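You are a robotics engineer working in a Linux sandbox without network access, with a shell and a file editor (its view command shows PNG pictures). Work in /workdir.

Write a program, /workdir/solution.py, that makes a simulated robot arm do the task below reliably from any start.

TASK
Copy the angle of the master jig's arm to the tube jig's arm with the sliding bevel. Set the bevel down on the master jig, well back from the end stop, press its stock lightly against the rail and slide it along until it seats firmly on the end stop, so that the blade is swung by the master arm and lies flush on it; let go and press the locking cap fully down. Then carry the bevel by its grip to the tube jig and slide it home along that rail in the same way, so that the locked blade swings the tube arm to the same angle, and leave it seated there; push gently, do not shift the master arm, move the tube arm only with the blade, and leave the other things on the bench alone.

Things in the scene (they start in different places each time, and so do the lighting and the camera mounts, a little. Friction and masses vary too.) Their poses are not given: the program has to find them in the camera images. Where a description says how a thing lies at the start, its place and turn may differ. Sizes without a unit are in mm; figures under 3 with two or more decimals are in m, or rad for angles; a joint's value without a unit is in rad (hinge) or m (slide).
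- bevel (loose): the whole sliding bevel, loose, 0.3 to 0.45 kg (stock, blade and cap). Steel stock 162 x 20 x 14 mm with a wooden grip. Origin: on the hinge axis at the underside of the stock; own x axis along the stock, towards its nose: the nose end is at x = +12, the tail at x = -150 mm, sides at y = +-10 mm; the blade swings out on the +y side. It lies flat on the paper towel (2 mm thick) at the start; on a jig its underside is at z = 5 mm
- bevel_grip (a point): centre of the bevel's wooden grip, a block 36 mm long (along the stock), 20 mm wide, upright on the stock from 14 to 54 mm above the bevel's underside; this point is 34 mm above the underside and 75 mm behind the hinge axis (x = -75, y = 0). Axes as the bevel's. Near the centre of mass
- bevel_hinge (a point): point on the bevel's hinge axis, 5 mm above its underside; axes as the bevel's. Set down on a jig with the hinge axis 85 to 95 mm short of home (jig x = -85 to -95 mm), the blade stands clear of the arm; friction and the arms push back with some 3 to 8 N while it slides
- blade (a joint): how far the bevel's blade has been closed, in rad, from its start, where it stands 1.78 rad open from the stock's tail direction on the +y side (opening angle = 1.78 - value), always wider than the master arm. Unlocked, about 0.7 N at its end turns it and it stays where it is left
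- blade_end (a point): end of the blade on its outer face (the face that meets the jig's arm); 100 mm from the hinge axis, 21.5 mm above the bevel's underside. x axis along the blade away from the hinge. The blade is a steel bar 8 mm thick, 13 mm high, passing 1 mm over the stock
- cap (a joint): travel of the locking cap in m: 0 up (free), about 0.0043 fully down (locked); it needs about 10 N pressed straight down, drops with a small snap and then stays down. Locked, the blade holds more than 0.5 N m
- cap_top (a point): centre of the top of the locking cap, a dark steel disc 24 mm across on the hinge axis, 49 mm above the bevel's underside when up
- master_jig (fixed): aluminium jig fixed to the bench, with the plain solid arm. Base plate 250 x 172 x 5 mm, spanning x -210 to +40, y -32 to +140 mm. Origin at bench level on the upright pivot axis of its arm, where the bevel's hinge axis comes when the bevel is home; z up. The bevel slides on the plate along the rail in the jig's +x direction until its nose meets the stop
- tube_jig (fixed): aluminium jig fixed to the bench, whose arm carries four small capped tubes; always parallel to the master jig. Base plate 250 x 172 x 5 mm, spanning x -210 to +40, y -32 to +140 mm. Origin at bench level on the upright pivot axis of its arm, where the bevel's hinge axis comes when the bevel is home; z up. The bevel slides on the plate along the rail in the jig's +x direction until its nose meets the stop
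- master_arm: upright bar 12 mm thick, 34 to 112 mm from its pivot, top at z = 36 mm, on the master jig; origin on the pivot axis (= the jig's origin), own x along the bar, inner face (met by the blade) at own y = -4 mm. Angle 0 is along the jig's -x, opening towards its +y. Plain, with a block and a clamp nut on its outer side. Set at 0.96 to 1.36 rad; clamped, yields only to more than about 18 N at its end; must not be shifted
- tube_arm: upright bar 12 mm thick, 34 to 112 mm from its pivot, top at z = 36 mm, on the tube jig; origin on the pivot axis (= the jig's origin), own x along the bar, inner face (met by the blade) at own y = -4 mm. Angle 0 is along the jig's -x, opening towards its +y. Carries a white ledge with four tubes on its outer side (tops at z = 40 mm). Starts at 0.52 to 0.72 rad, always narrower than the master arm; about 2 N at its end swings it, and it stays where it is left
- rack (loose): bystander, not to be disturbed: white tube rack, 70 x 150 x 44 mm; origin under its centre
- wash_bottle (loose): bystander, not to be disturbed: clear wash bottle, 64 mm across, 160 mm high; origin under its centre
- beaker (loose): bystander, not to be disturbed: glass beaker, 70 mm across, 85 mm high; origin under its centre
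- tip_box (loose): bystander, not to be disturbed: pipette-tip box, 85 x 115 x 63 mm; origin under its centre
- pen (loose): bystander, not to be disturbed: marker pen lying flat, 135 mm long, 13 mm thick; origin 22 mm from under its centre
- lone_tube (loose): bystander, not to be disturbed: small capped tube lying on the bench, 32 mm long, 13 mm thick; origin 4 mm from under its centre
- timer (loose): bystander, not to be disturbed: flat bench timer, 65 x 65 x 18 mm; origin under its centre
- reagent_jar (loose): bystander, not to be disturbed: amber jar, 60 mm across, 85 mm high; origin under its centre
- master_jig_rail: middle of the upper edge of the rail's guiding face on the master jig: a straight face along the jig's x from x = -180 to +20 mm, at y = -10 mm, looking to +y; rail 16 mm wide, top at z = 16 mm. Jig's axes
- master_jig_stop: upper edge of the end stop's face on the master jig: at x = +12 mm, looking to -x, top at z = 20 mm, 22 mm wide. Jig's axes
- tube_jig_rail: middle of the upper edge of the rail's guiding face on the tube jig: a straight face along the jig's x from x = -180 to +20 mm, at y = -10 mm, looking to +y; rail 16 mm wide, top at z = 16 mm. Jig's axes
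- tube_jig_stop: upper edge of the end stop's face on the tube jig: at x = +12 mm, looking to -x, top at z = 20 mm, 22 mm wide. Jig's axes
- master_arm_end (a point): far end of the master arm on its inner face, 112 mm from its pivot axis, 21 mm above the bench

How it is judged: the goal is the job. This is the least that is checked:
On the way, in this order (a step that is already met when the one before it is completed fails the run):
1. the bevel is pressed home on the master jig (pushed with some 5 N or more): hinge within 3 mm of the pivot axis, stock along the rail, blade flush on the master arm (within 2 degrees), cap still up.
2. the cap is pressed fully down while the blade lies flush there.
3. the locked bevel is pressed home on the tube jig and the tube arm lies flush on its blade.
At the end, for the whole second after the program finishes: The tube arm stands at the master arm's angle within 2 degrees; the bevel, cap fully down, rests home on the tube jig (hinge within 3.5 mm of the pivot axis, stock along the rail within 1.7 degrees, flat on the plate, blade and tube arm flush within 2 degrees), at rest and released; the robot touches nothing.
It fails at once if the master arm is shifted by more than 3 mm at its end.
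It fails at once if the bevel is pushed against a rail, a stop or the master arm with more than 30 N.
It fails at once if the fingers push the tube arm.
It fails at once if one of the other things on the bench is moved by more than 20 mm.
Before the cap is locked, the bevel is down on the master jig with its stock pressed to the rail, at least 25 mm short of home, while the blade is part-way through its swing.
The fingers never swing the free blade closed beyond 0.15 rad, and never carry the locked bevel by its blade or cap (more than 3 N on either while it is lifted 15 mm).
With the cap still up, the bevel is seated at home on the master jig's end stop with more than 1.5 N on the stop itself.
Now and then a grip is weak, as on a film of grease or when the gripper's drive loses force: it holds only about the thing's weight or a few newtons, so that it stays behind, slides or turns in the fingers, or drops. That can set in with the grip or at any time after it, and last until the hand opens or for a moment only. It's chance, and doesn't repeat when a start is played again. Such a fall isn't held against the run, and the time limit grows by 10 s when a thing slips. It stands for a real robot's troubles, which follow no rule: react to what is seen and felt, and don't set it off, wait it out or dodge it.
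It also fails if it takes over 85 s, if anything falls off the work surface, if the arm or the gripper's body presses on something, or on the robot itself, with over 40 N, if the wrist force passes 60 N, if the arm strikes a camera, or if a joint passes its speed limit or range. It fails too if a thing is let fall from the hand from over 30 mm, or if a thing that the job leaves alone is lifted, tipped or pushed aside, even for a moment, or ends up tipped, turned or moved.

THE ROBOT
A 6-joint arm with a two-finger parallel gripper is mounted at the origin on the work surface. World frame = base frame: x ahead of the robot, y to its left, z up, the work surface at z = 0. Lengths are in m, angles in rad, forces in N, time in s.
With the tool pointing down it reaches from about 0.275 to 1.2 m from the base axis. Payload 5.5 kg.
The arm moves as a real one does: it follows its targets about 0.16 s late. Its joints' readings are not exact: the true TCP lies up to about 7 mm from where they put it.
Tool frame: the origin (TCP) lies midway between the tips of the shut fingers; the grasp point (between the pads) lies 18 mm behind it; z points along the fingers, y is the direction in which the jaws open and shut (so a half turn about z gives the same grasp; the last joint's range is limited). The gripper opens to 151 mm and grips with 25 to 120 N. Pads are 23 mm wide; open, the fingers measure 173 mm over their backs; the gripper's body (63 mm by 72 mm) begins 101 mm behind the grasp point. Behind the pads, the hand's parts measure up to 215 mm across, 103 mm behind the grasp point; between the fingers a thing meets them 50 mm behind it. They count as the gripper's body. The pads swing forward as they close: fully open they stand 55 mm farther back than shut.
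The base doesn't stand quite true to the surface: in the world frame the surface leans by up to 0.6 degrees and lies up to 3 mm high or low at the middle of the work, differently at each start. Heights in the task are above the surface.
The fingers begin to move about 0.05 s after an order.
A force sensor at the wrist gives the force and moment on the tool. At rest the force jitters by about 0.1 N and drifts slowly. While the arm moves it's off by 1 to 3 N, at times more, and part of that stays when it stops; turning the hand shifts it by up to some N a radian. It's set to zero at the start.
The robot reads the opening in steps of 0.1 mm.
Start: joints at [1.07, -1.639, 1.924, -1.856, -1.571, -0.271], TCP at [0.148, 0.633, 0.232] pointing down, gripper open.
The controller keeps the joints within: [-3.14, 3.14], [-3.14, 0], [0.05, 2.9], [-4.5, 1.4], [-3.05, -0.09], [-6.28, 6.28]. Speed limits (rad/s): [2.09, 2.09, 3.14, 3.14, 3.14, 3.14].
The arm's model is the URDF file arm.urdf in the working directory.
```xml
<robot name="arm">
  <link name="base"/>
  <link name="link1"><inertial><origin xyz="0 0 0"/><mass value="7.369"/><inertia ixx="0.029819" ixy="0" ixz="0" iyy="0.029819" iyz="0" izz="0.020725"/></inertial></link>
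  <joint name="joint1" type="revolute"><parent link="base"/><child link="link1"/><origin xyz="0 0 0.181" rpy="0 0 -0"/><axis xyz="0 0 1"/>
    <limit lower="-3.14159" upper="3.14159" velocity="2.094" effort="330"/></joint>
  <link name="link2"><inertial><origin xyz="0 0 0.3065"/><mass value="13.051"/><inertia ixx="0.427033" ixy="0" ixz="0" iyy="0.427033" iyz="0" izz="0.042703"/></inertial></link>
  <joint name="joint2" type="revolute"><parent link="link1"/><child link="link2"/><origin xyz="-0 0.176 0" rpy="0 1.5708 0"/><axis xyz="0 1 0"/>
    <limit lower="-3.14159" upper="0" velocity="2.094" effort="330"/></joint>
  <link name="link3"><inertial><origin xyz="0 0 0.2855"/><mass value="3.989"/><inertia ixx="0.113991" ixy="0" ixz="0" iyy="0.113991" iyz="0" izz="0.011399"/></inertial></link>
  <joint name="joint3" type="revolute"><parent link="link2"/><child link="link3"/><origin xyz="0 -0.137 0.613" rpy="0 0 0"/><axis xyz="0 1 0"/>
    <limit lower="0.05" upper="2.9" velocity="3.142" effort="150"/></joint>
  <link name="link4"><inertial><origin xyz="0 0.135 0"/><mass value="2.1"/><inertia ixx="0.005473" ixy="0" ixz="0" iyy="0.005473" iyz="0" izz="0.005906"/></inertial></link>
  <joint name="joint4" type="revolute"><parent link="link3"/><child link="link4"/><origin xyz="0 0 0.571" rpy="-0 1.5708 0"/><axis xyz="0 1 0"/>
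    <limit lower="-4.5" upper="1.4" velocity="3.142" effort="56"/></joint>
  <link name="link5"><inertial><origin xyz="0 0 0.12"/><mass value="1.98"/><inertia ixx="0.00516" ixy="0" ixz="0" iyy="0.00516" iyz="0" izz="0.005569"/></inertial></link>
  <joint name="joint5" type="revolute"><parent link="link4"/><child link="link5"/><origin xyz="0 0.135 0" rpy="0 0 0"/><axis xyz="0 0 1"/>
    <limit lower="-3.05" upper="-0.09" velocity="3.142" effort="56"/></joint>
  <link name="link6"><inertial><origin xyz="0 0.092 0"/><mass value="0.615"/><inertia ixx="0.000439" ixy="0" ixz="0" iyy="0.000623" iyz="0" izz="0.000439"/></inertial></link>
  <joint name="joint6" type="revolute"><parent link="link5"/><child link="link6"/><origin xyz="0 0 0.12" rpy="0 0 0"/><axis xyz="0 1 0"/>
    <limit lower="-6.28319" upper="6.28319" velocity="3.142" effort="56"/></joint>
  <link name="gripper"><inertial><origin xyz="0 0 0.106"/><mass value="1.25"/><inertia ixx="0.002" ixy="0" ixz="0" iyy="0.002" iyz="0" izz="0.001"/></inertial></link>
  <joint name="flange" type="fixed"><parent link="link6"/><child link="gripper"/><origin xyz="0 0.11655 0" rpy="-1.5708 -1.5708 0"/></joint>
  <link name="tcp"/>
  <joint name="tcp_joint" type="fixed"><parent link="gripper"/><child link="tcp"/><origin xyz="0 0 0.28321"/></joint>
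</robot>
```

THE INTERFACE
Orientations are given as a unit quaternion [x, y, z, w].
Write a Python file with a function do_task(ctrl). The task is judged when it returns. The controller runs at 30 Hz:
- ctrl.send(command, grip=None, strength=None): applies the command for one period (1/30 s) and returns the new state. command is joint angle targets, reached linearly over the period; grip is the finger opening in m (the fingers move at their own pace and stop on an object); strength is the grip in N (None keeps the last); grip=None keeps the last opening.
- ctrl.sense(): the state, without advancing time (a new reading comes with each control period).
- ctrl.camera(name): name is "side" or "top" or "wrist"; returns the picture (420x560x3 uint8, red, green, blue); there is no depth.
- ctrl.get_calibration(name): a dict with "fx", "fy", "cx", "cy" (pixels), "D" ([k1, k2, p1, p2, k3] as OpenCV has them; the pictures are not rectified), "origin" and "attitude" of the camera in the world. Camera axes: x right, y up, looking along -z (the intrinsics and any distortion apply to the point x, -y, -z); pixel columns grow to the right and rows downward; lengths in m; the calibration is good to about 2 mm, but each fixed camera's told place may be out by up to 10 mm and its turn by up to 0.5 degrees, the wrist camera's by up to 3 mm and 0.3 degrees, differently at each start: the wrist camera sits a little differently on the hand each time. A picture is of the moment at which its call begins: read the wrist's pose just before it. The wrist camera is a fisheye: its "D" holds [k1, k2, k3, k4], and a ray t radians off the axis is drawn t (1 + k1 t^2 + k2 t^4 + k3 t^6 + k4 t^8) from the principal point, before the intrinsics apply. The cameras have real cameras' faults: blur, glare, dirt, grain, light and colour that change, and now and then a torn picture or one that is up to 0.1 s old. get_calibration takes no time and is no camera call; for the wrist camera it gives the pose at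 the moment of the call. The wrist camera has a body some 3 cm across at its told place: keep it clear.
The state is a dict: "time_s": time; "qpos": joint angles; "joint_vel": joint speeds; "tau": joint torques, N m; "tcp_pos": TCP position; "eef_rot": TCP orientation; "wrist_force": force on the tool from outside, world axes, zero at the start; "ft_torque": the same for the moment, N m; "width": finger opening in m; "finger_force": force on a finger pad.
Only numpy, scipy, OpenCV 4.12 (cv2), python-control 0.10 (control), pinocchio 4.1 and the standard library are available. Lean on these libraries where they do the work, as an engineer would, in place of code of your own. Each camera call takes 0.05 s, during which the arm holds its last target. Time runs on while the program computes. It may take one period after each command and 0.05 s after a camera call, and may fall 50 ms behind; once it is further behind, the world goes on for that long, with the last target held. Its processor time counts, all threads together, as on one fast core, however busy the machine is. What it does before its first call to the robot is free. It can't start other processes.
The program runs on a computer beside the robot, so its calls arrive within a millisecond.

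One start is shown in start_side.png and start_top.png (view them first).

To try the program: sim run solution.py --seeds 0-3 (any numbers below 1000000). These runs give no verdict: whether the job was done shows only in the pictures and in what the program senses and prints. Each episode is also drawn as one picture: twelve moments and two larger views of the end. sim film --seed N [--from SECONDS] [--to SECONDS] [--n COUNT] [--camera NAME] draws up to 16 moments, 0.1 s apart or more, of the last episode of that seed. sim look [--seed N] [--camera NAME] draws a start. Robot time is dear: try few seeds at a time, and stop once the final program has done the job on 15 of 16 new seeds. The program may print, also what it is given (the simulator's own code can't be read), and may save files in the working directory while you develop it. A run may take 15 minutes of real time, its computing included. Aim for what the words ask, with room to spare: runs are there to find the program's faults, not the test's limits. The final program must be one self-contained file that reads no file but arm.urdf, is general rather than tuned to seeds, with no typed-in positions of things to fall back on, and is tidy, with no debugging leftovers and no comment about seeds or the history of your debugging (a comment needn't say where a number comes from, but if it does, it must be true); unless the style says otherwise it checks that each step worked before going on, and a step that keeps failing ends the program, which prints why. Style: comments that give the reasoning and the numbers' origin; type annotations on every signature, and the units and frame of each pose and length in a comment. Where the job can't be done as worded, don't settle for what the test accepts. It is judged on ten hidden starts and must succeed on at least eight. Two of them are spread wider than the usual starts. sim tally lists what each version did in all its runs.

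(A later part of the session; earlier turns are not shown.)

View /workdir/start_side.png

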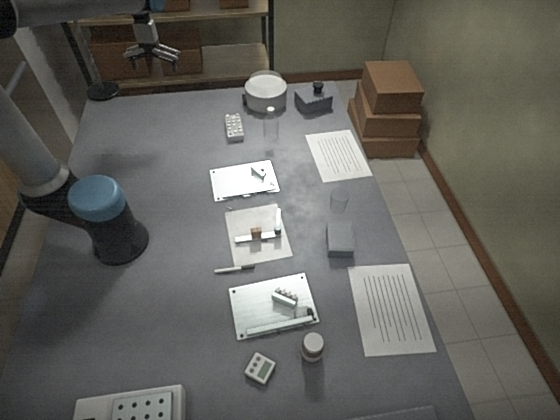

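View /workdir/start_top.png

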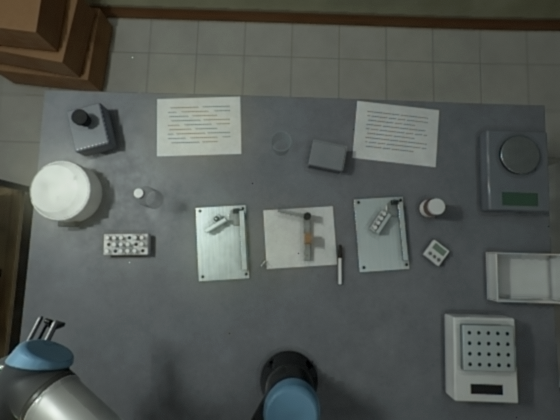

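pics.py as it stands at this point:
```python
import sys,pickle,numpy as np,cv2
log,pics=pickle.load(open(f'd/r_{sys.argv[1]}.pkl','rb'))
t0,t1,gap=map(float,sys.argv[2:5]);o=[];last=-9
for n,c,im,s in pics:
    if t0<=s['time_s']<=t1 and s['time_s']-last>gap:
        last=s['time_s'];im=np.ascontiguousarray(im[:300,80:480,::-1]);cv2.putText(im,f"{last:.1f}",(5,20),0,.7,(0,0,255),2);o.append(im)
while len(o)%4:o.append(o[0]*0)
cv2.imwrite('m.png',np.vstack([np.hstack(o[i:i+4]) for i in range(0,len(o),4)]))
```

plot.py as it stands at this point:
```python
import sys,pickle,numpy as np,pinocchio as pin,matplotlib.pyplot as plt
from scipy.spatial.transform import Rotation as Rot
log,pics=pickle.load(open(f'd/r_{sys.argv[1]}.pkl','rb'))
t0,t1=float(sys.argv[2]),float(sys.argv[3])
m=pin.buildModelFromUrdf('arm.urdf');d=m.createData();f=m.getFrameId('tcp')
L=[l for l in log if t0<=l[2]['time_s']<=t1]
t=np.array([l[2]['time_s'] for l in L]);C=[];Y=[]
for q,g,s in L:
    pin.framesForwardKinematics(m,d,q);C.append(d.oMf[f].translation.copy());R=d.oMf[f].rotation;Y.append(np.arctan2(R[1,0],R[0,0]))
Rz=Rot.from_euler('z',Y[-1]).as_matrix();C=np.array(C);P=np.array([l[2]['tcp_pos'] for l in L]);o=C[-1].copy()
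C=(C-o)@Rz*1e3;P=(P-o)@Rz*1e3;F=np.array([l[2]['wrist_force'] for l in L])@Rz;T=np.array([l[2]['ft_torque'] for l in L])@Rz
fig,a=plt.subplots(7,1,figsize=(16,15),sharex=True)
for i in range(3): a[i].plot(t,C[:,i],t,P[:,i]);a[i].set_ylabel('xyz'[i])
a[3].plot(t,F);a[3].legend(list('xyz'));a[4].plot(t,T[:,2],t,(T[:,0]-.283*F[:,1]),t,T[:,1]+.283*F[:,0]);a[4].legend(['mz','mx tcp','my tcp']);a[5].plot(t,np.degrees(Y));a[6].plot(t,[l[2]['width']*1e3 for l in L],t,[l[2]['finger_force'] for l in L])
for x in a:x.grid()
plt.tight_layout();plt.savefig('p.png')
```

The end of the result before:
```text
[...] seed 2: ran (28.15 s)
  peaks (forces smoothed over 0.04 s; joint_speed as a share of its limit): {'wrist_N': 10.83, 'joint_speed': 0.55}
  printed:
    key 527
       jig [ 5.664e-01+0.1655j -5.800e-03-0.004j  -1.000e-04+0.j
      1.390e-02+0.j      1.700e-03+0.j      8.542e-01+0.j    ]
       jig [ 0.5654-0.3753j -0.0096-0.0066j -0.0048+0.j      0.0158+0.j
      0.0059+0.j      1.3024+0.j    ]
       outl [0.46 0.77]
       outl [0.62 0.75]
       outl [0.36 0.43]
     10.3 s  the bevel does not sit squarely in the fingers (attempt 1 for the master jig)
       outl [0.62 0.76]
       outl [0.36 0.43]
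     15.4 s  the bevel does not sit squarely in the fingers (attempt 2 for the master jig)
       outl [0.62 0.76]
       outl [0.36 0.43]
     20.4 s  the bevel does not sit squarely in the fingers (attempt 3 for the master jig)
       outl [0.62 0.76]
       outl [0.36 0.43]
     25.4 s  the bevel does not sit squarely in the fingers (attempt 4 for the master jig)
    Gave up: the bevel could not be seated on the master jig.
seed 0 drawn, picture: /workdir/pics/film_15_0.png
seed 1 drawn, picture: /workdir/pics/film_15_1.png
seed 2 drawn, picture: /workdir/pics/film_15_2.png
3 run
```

```bash
cd /workdir; python pics.py 342 1 50 .3; cp m.png m1.png; python pics.py 527 7 14 .3;cp m.png m2.png; python pics.py 78755 44 58 .3; python -c "
import cv2,numpy as np
cv2.imwrite('m.png',np.vstack([cv2.imread(f) for f in ('m1.png','m2.png','m.png')]))"; python plot.py 78755 8 20
```

View /workdir/m.png

View /workdir/p.png

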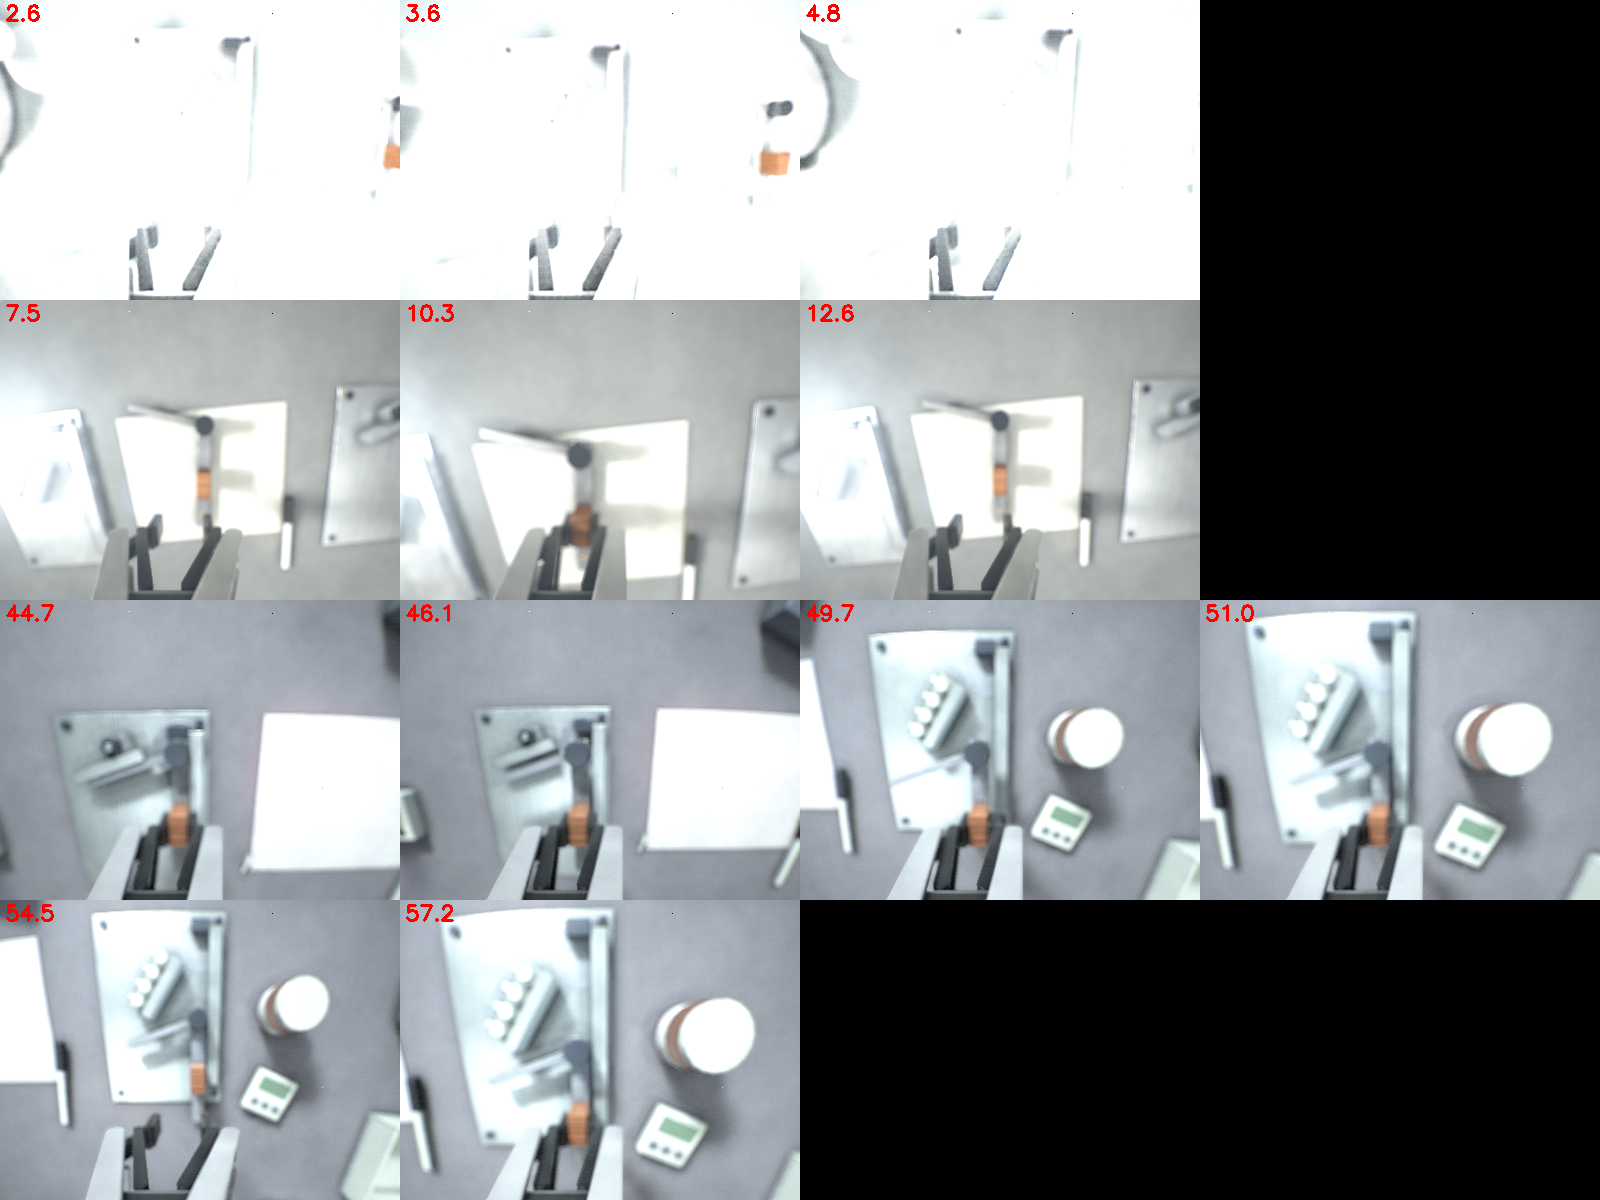

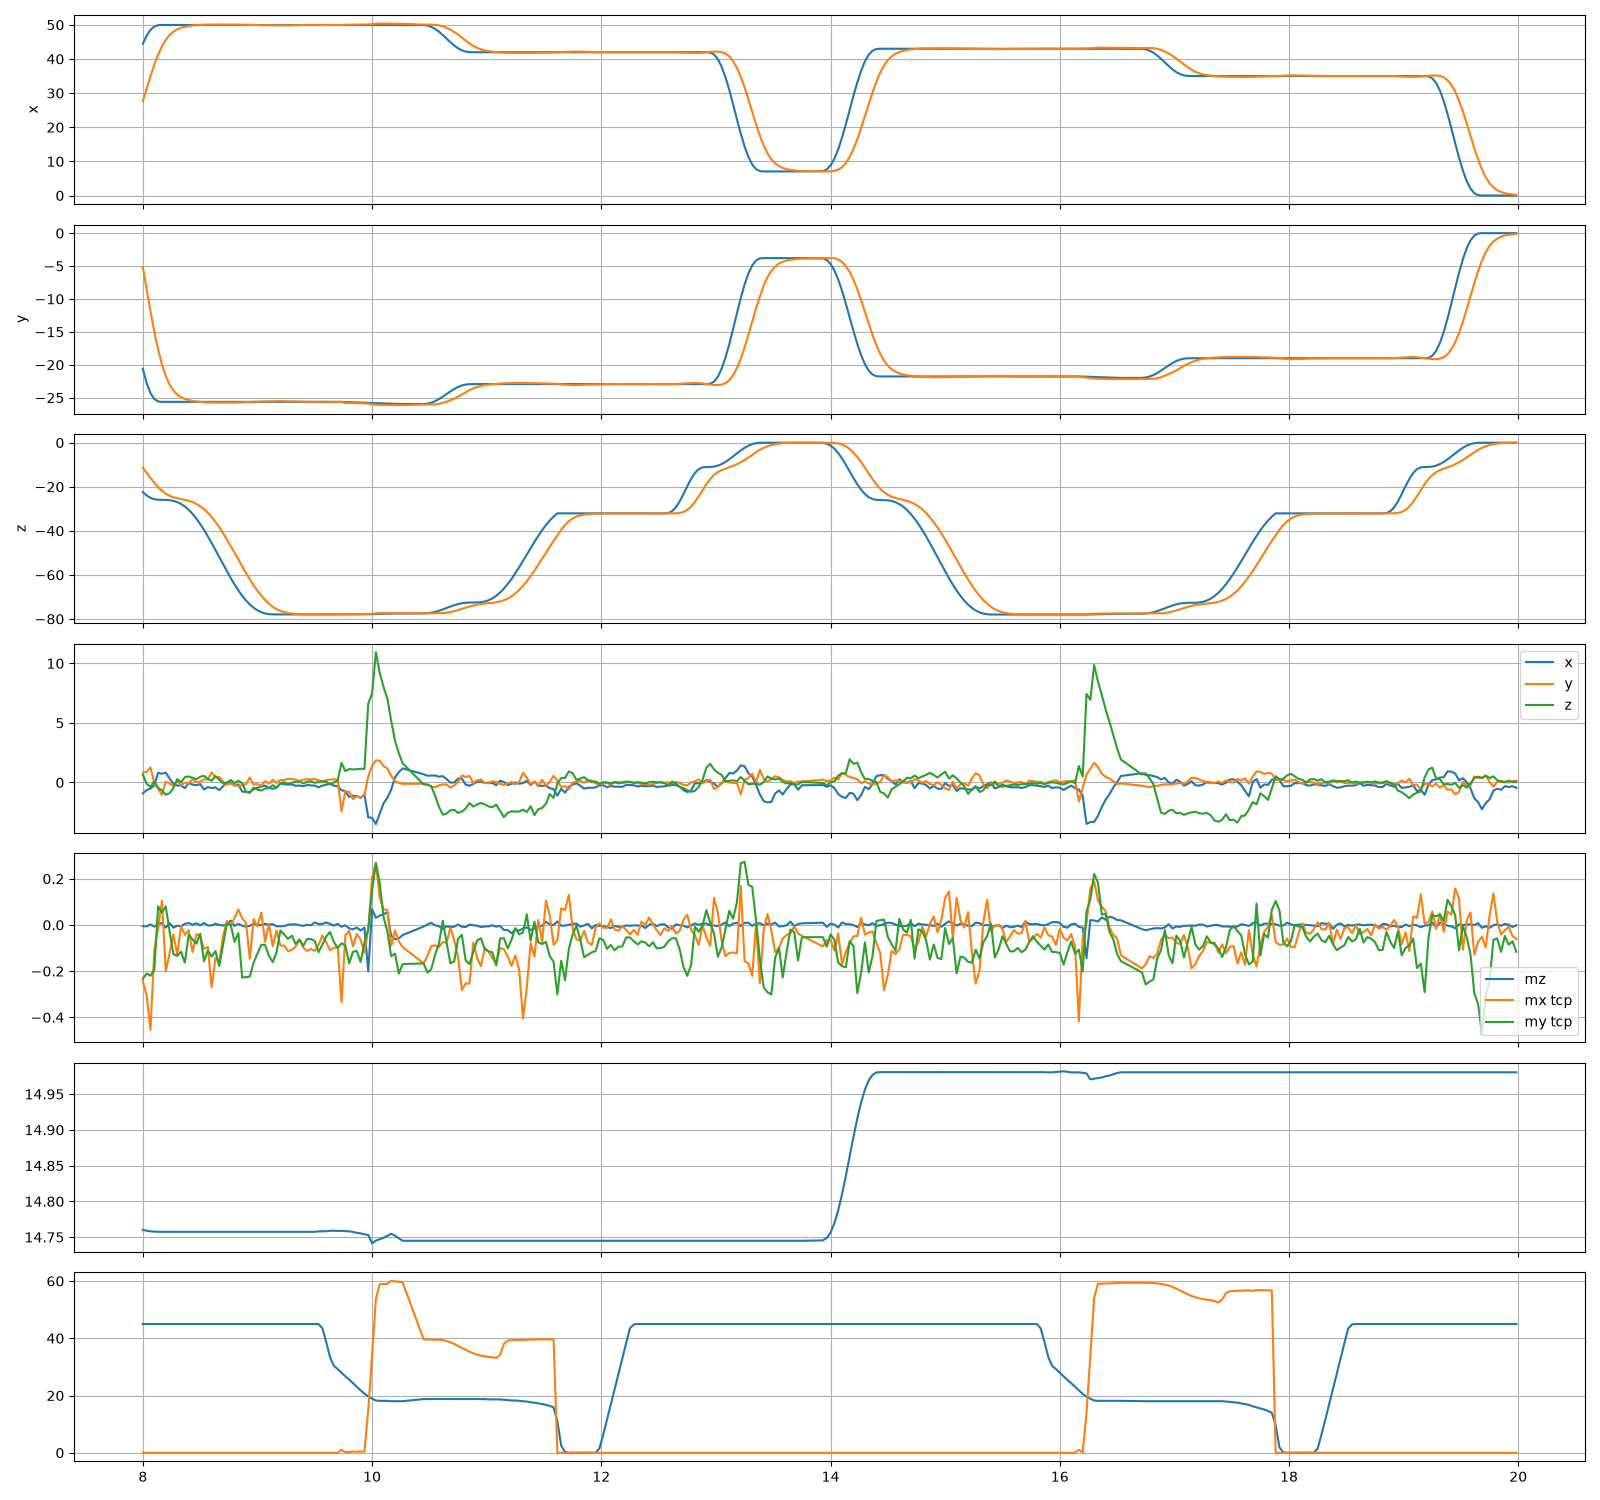

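```bash
cd /workdir; cat dev.py > e3.py; cat >> e3.py <<'E'
def do_task(ctrl):
    r=Robot(ctrl); v=r.view('top'); r.view()
    J=sorted(find_jigs(v,Pose(0.58 + 0j, 0.0, 0.0), 0.38 + 0.75j)[:2],key=lambda j:-j.xy.imag)
    r.opening=.045
    r.move(J[0].shifted(-.19+.06j,.21),.5); r.view(); r.move(J[0].shifted(-.19+.06j,.12),.5); r.settle()
    for i in range(6): r.view()
    r.wait(1.5); r.view()
    r.move(J[0].shifted(-.19+.06j,.07),.5); r.settle(); r.view()
    r.move(J[0].shifted(-.12+.06j,.12),.5); r.settle(); r.view()
    r.move(J[0].shifted(-.19-.1j,.12),.5); r.settle(); r.view()
    r.move(J[0].shifted(-.19-.25j,.12),.5); r.settle(); r.view()
    r.move(J[1].shifted(-.19+.06j,.12),.5); r.settle(); r.view()
E
cat harness.py >> e3.py; sim run e3.py --seeds 0; python pics.py 342 0 50 .25; python - <<'E'
import pickle,numpy as np
for k in (342,527,78755):
    log,pics=pickle.load(open(f'd/r_{k}.pkl','rb'))
    print([(round(s['time_s'],1),int(im.mean()),int(im[380:,170:300].mean()),int(im[300:340,200:280].mean())) for n,c,im,s in pics[::3] if n=='wrist'])
E
```

View /workdir/m.png

```text
seed 0: ran (13.75 s)
  peaks (forces smoothed over 0.04 s; joint_speed as a share of its limit): {'wrist_N': 1.71, 'joint_speed': 0.52}
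  printed:
    key 342
seed 0 drawn, picture: /workdir/pics/film_16_0.png
1 run
[(0.1, 230, 255, 166), (1.7, 225, 219, 139), (3.0, 227, 234, 130), (3.1, 227, 234, 130), (3.2, 227, 233, 128), (3.4, 227, 234, 130), (3.5, 227, 234, 130), (3.7, 227, 232, 128), (5.3, 228, 236, 130), (6.4, 230, 239, 128), (7.6, 229, 224, 144), (9.1, 226, 217, 113), (10.6, 229, 206, 103), (12.3, 235, 221, 104)]
[(3.0, 175, 159, 96), (5.7, 176, 145, 91), (7.5, 175, 123, 78), (10.3, 180, 124, 77), (12.6, 175, 123, 78), (15.4, 178, 122, 76), (17.6, 175, 123, 78), (20.4, 178, 122, 76), (22.6, 175, 122, 78), (25.4, 178, 122, 76)]
[(2.9, 159, 206, 83), (5.6, 159, 190, 80), (7.4, 156, 191, 80), (10.3, 153, 183, 77), (13.8, 155, 188, 78), (16.5, 152, 182, 76), (20.0, 156, 191, 81), (22.8, 150, 181, 75), (24.4, 155, 187, 80), (30.0, 162, 195, 76), (31.1, 159, 194, 74), (32.3, 154, 189, 71), (33.4, 156, 194, 74), (44.7, 156, 194, 74), (46.1, 152, 188, 78), (54.5, 164, 196, 85), (57.2, 175, 214, 88), (58.4, 172, 209, 86), (61.9, 170, 207, 85), (63.0, 169, 206, 86), (64.2, 171, 206, 89), (68.0, 169, 201, 88), (69.8, 163, 190, 84)]
```

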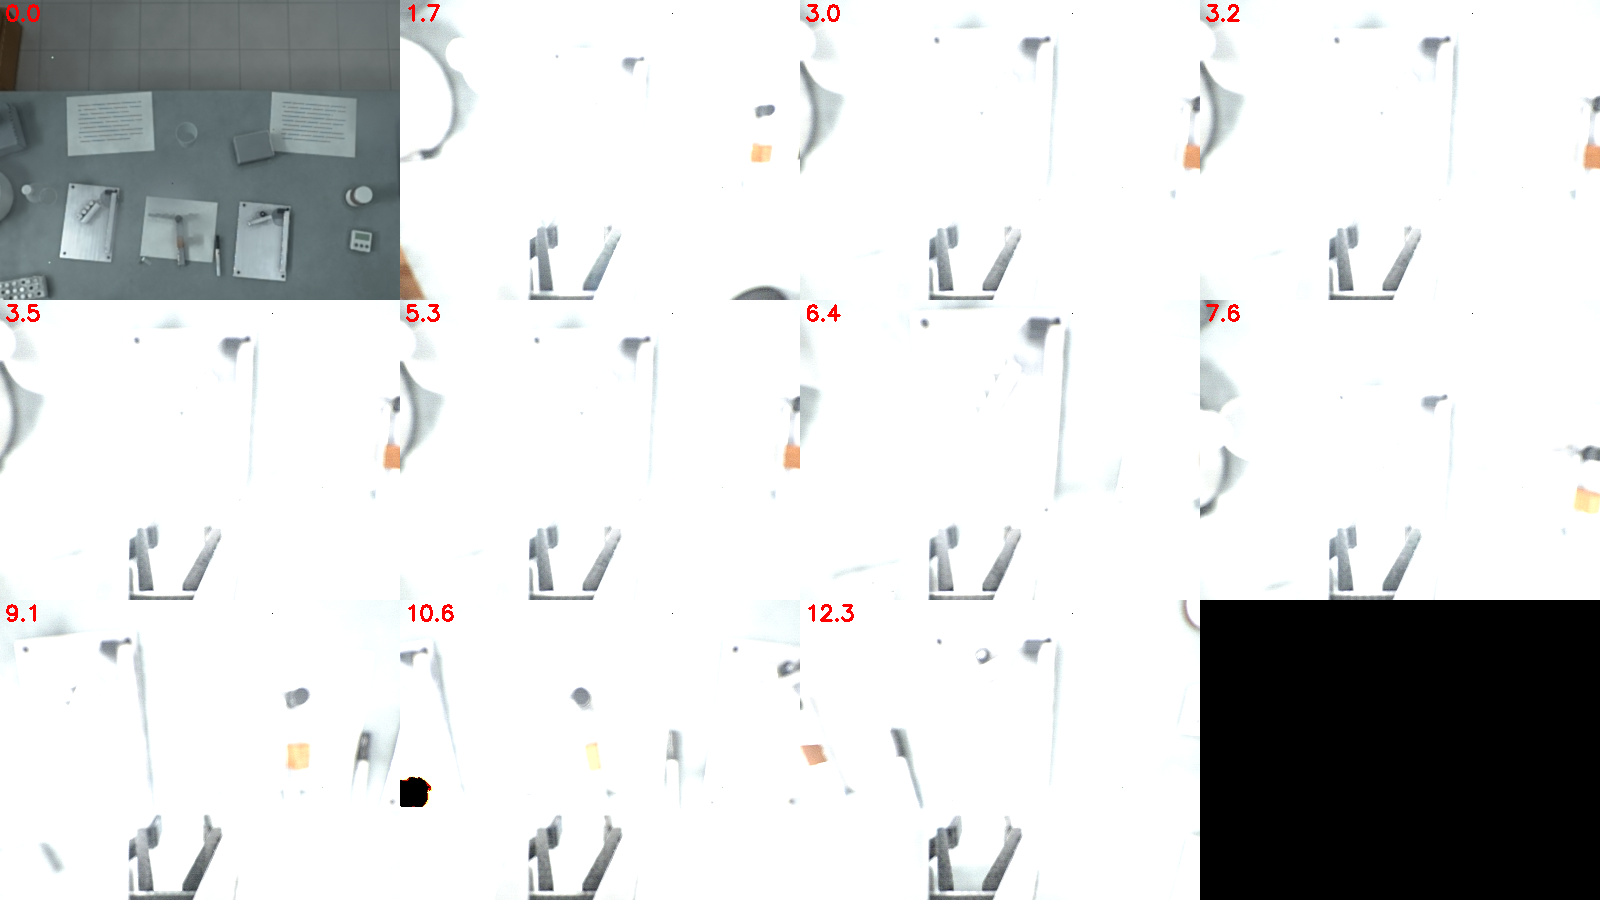

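```bash
cd /workdir; mkdir -p lk; for c in wrist top; do for s in $(seq 0 39); do f=$(sim look --seed $s --camera $c | sed 's/picture: //'); mv $f lk/${c}_$s.png; done; done; python - <<'E'
import cv2,numpy as np
for c in ('wrist','top'):
    ims=[cv2.imread(f'lk/{c}_{s}.png') for s in range(40)]
    print(c,[int(i.mean()) for i in ims])
    ims=[cv2.putText(cv2.resize(i,(240,180),interpolation=cv2.INTER_AREA),str(k),(5,20),0,.7,(0,0,255),2) for k,i in enumerate(ims)]
    cv2.imwrite(f'm_{c}.png',np.vstack([np.hstack(ims[i:i+8]) for i in range(0,40,8)]))
E
```

View /workdir/m_wrist.png

View /workdir/m_top.png

```text
wrist [228, 160, 163, 169, 168, 157, 184, 174, 185, 168, 181, 159, 153, 170, 178, 153, 163, 147, 158, 146, 152, 143, 150, 210, 221, 167, 169, 177, 167, 176, 160, 157, 151, 165, 175, 192, 187, 214, 183, 175]
top [102, 112, 87, 103, 93, 124, 91, 97, 69, 159, 110, 166, 118, 87, 104, 102, 109, 109, 158, 87, 97, 94, 98, 90, 77, 100, 97, 102, 78, 89, 91, 101, 70, 90, 96, 97, 107, 143, 98, 98]
```

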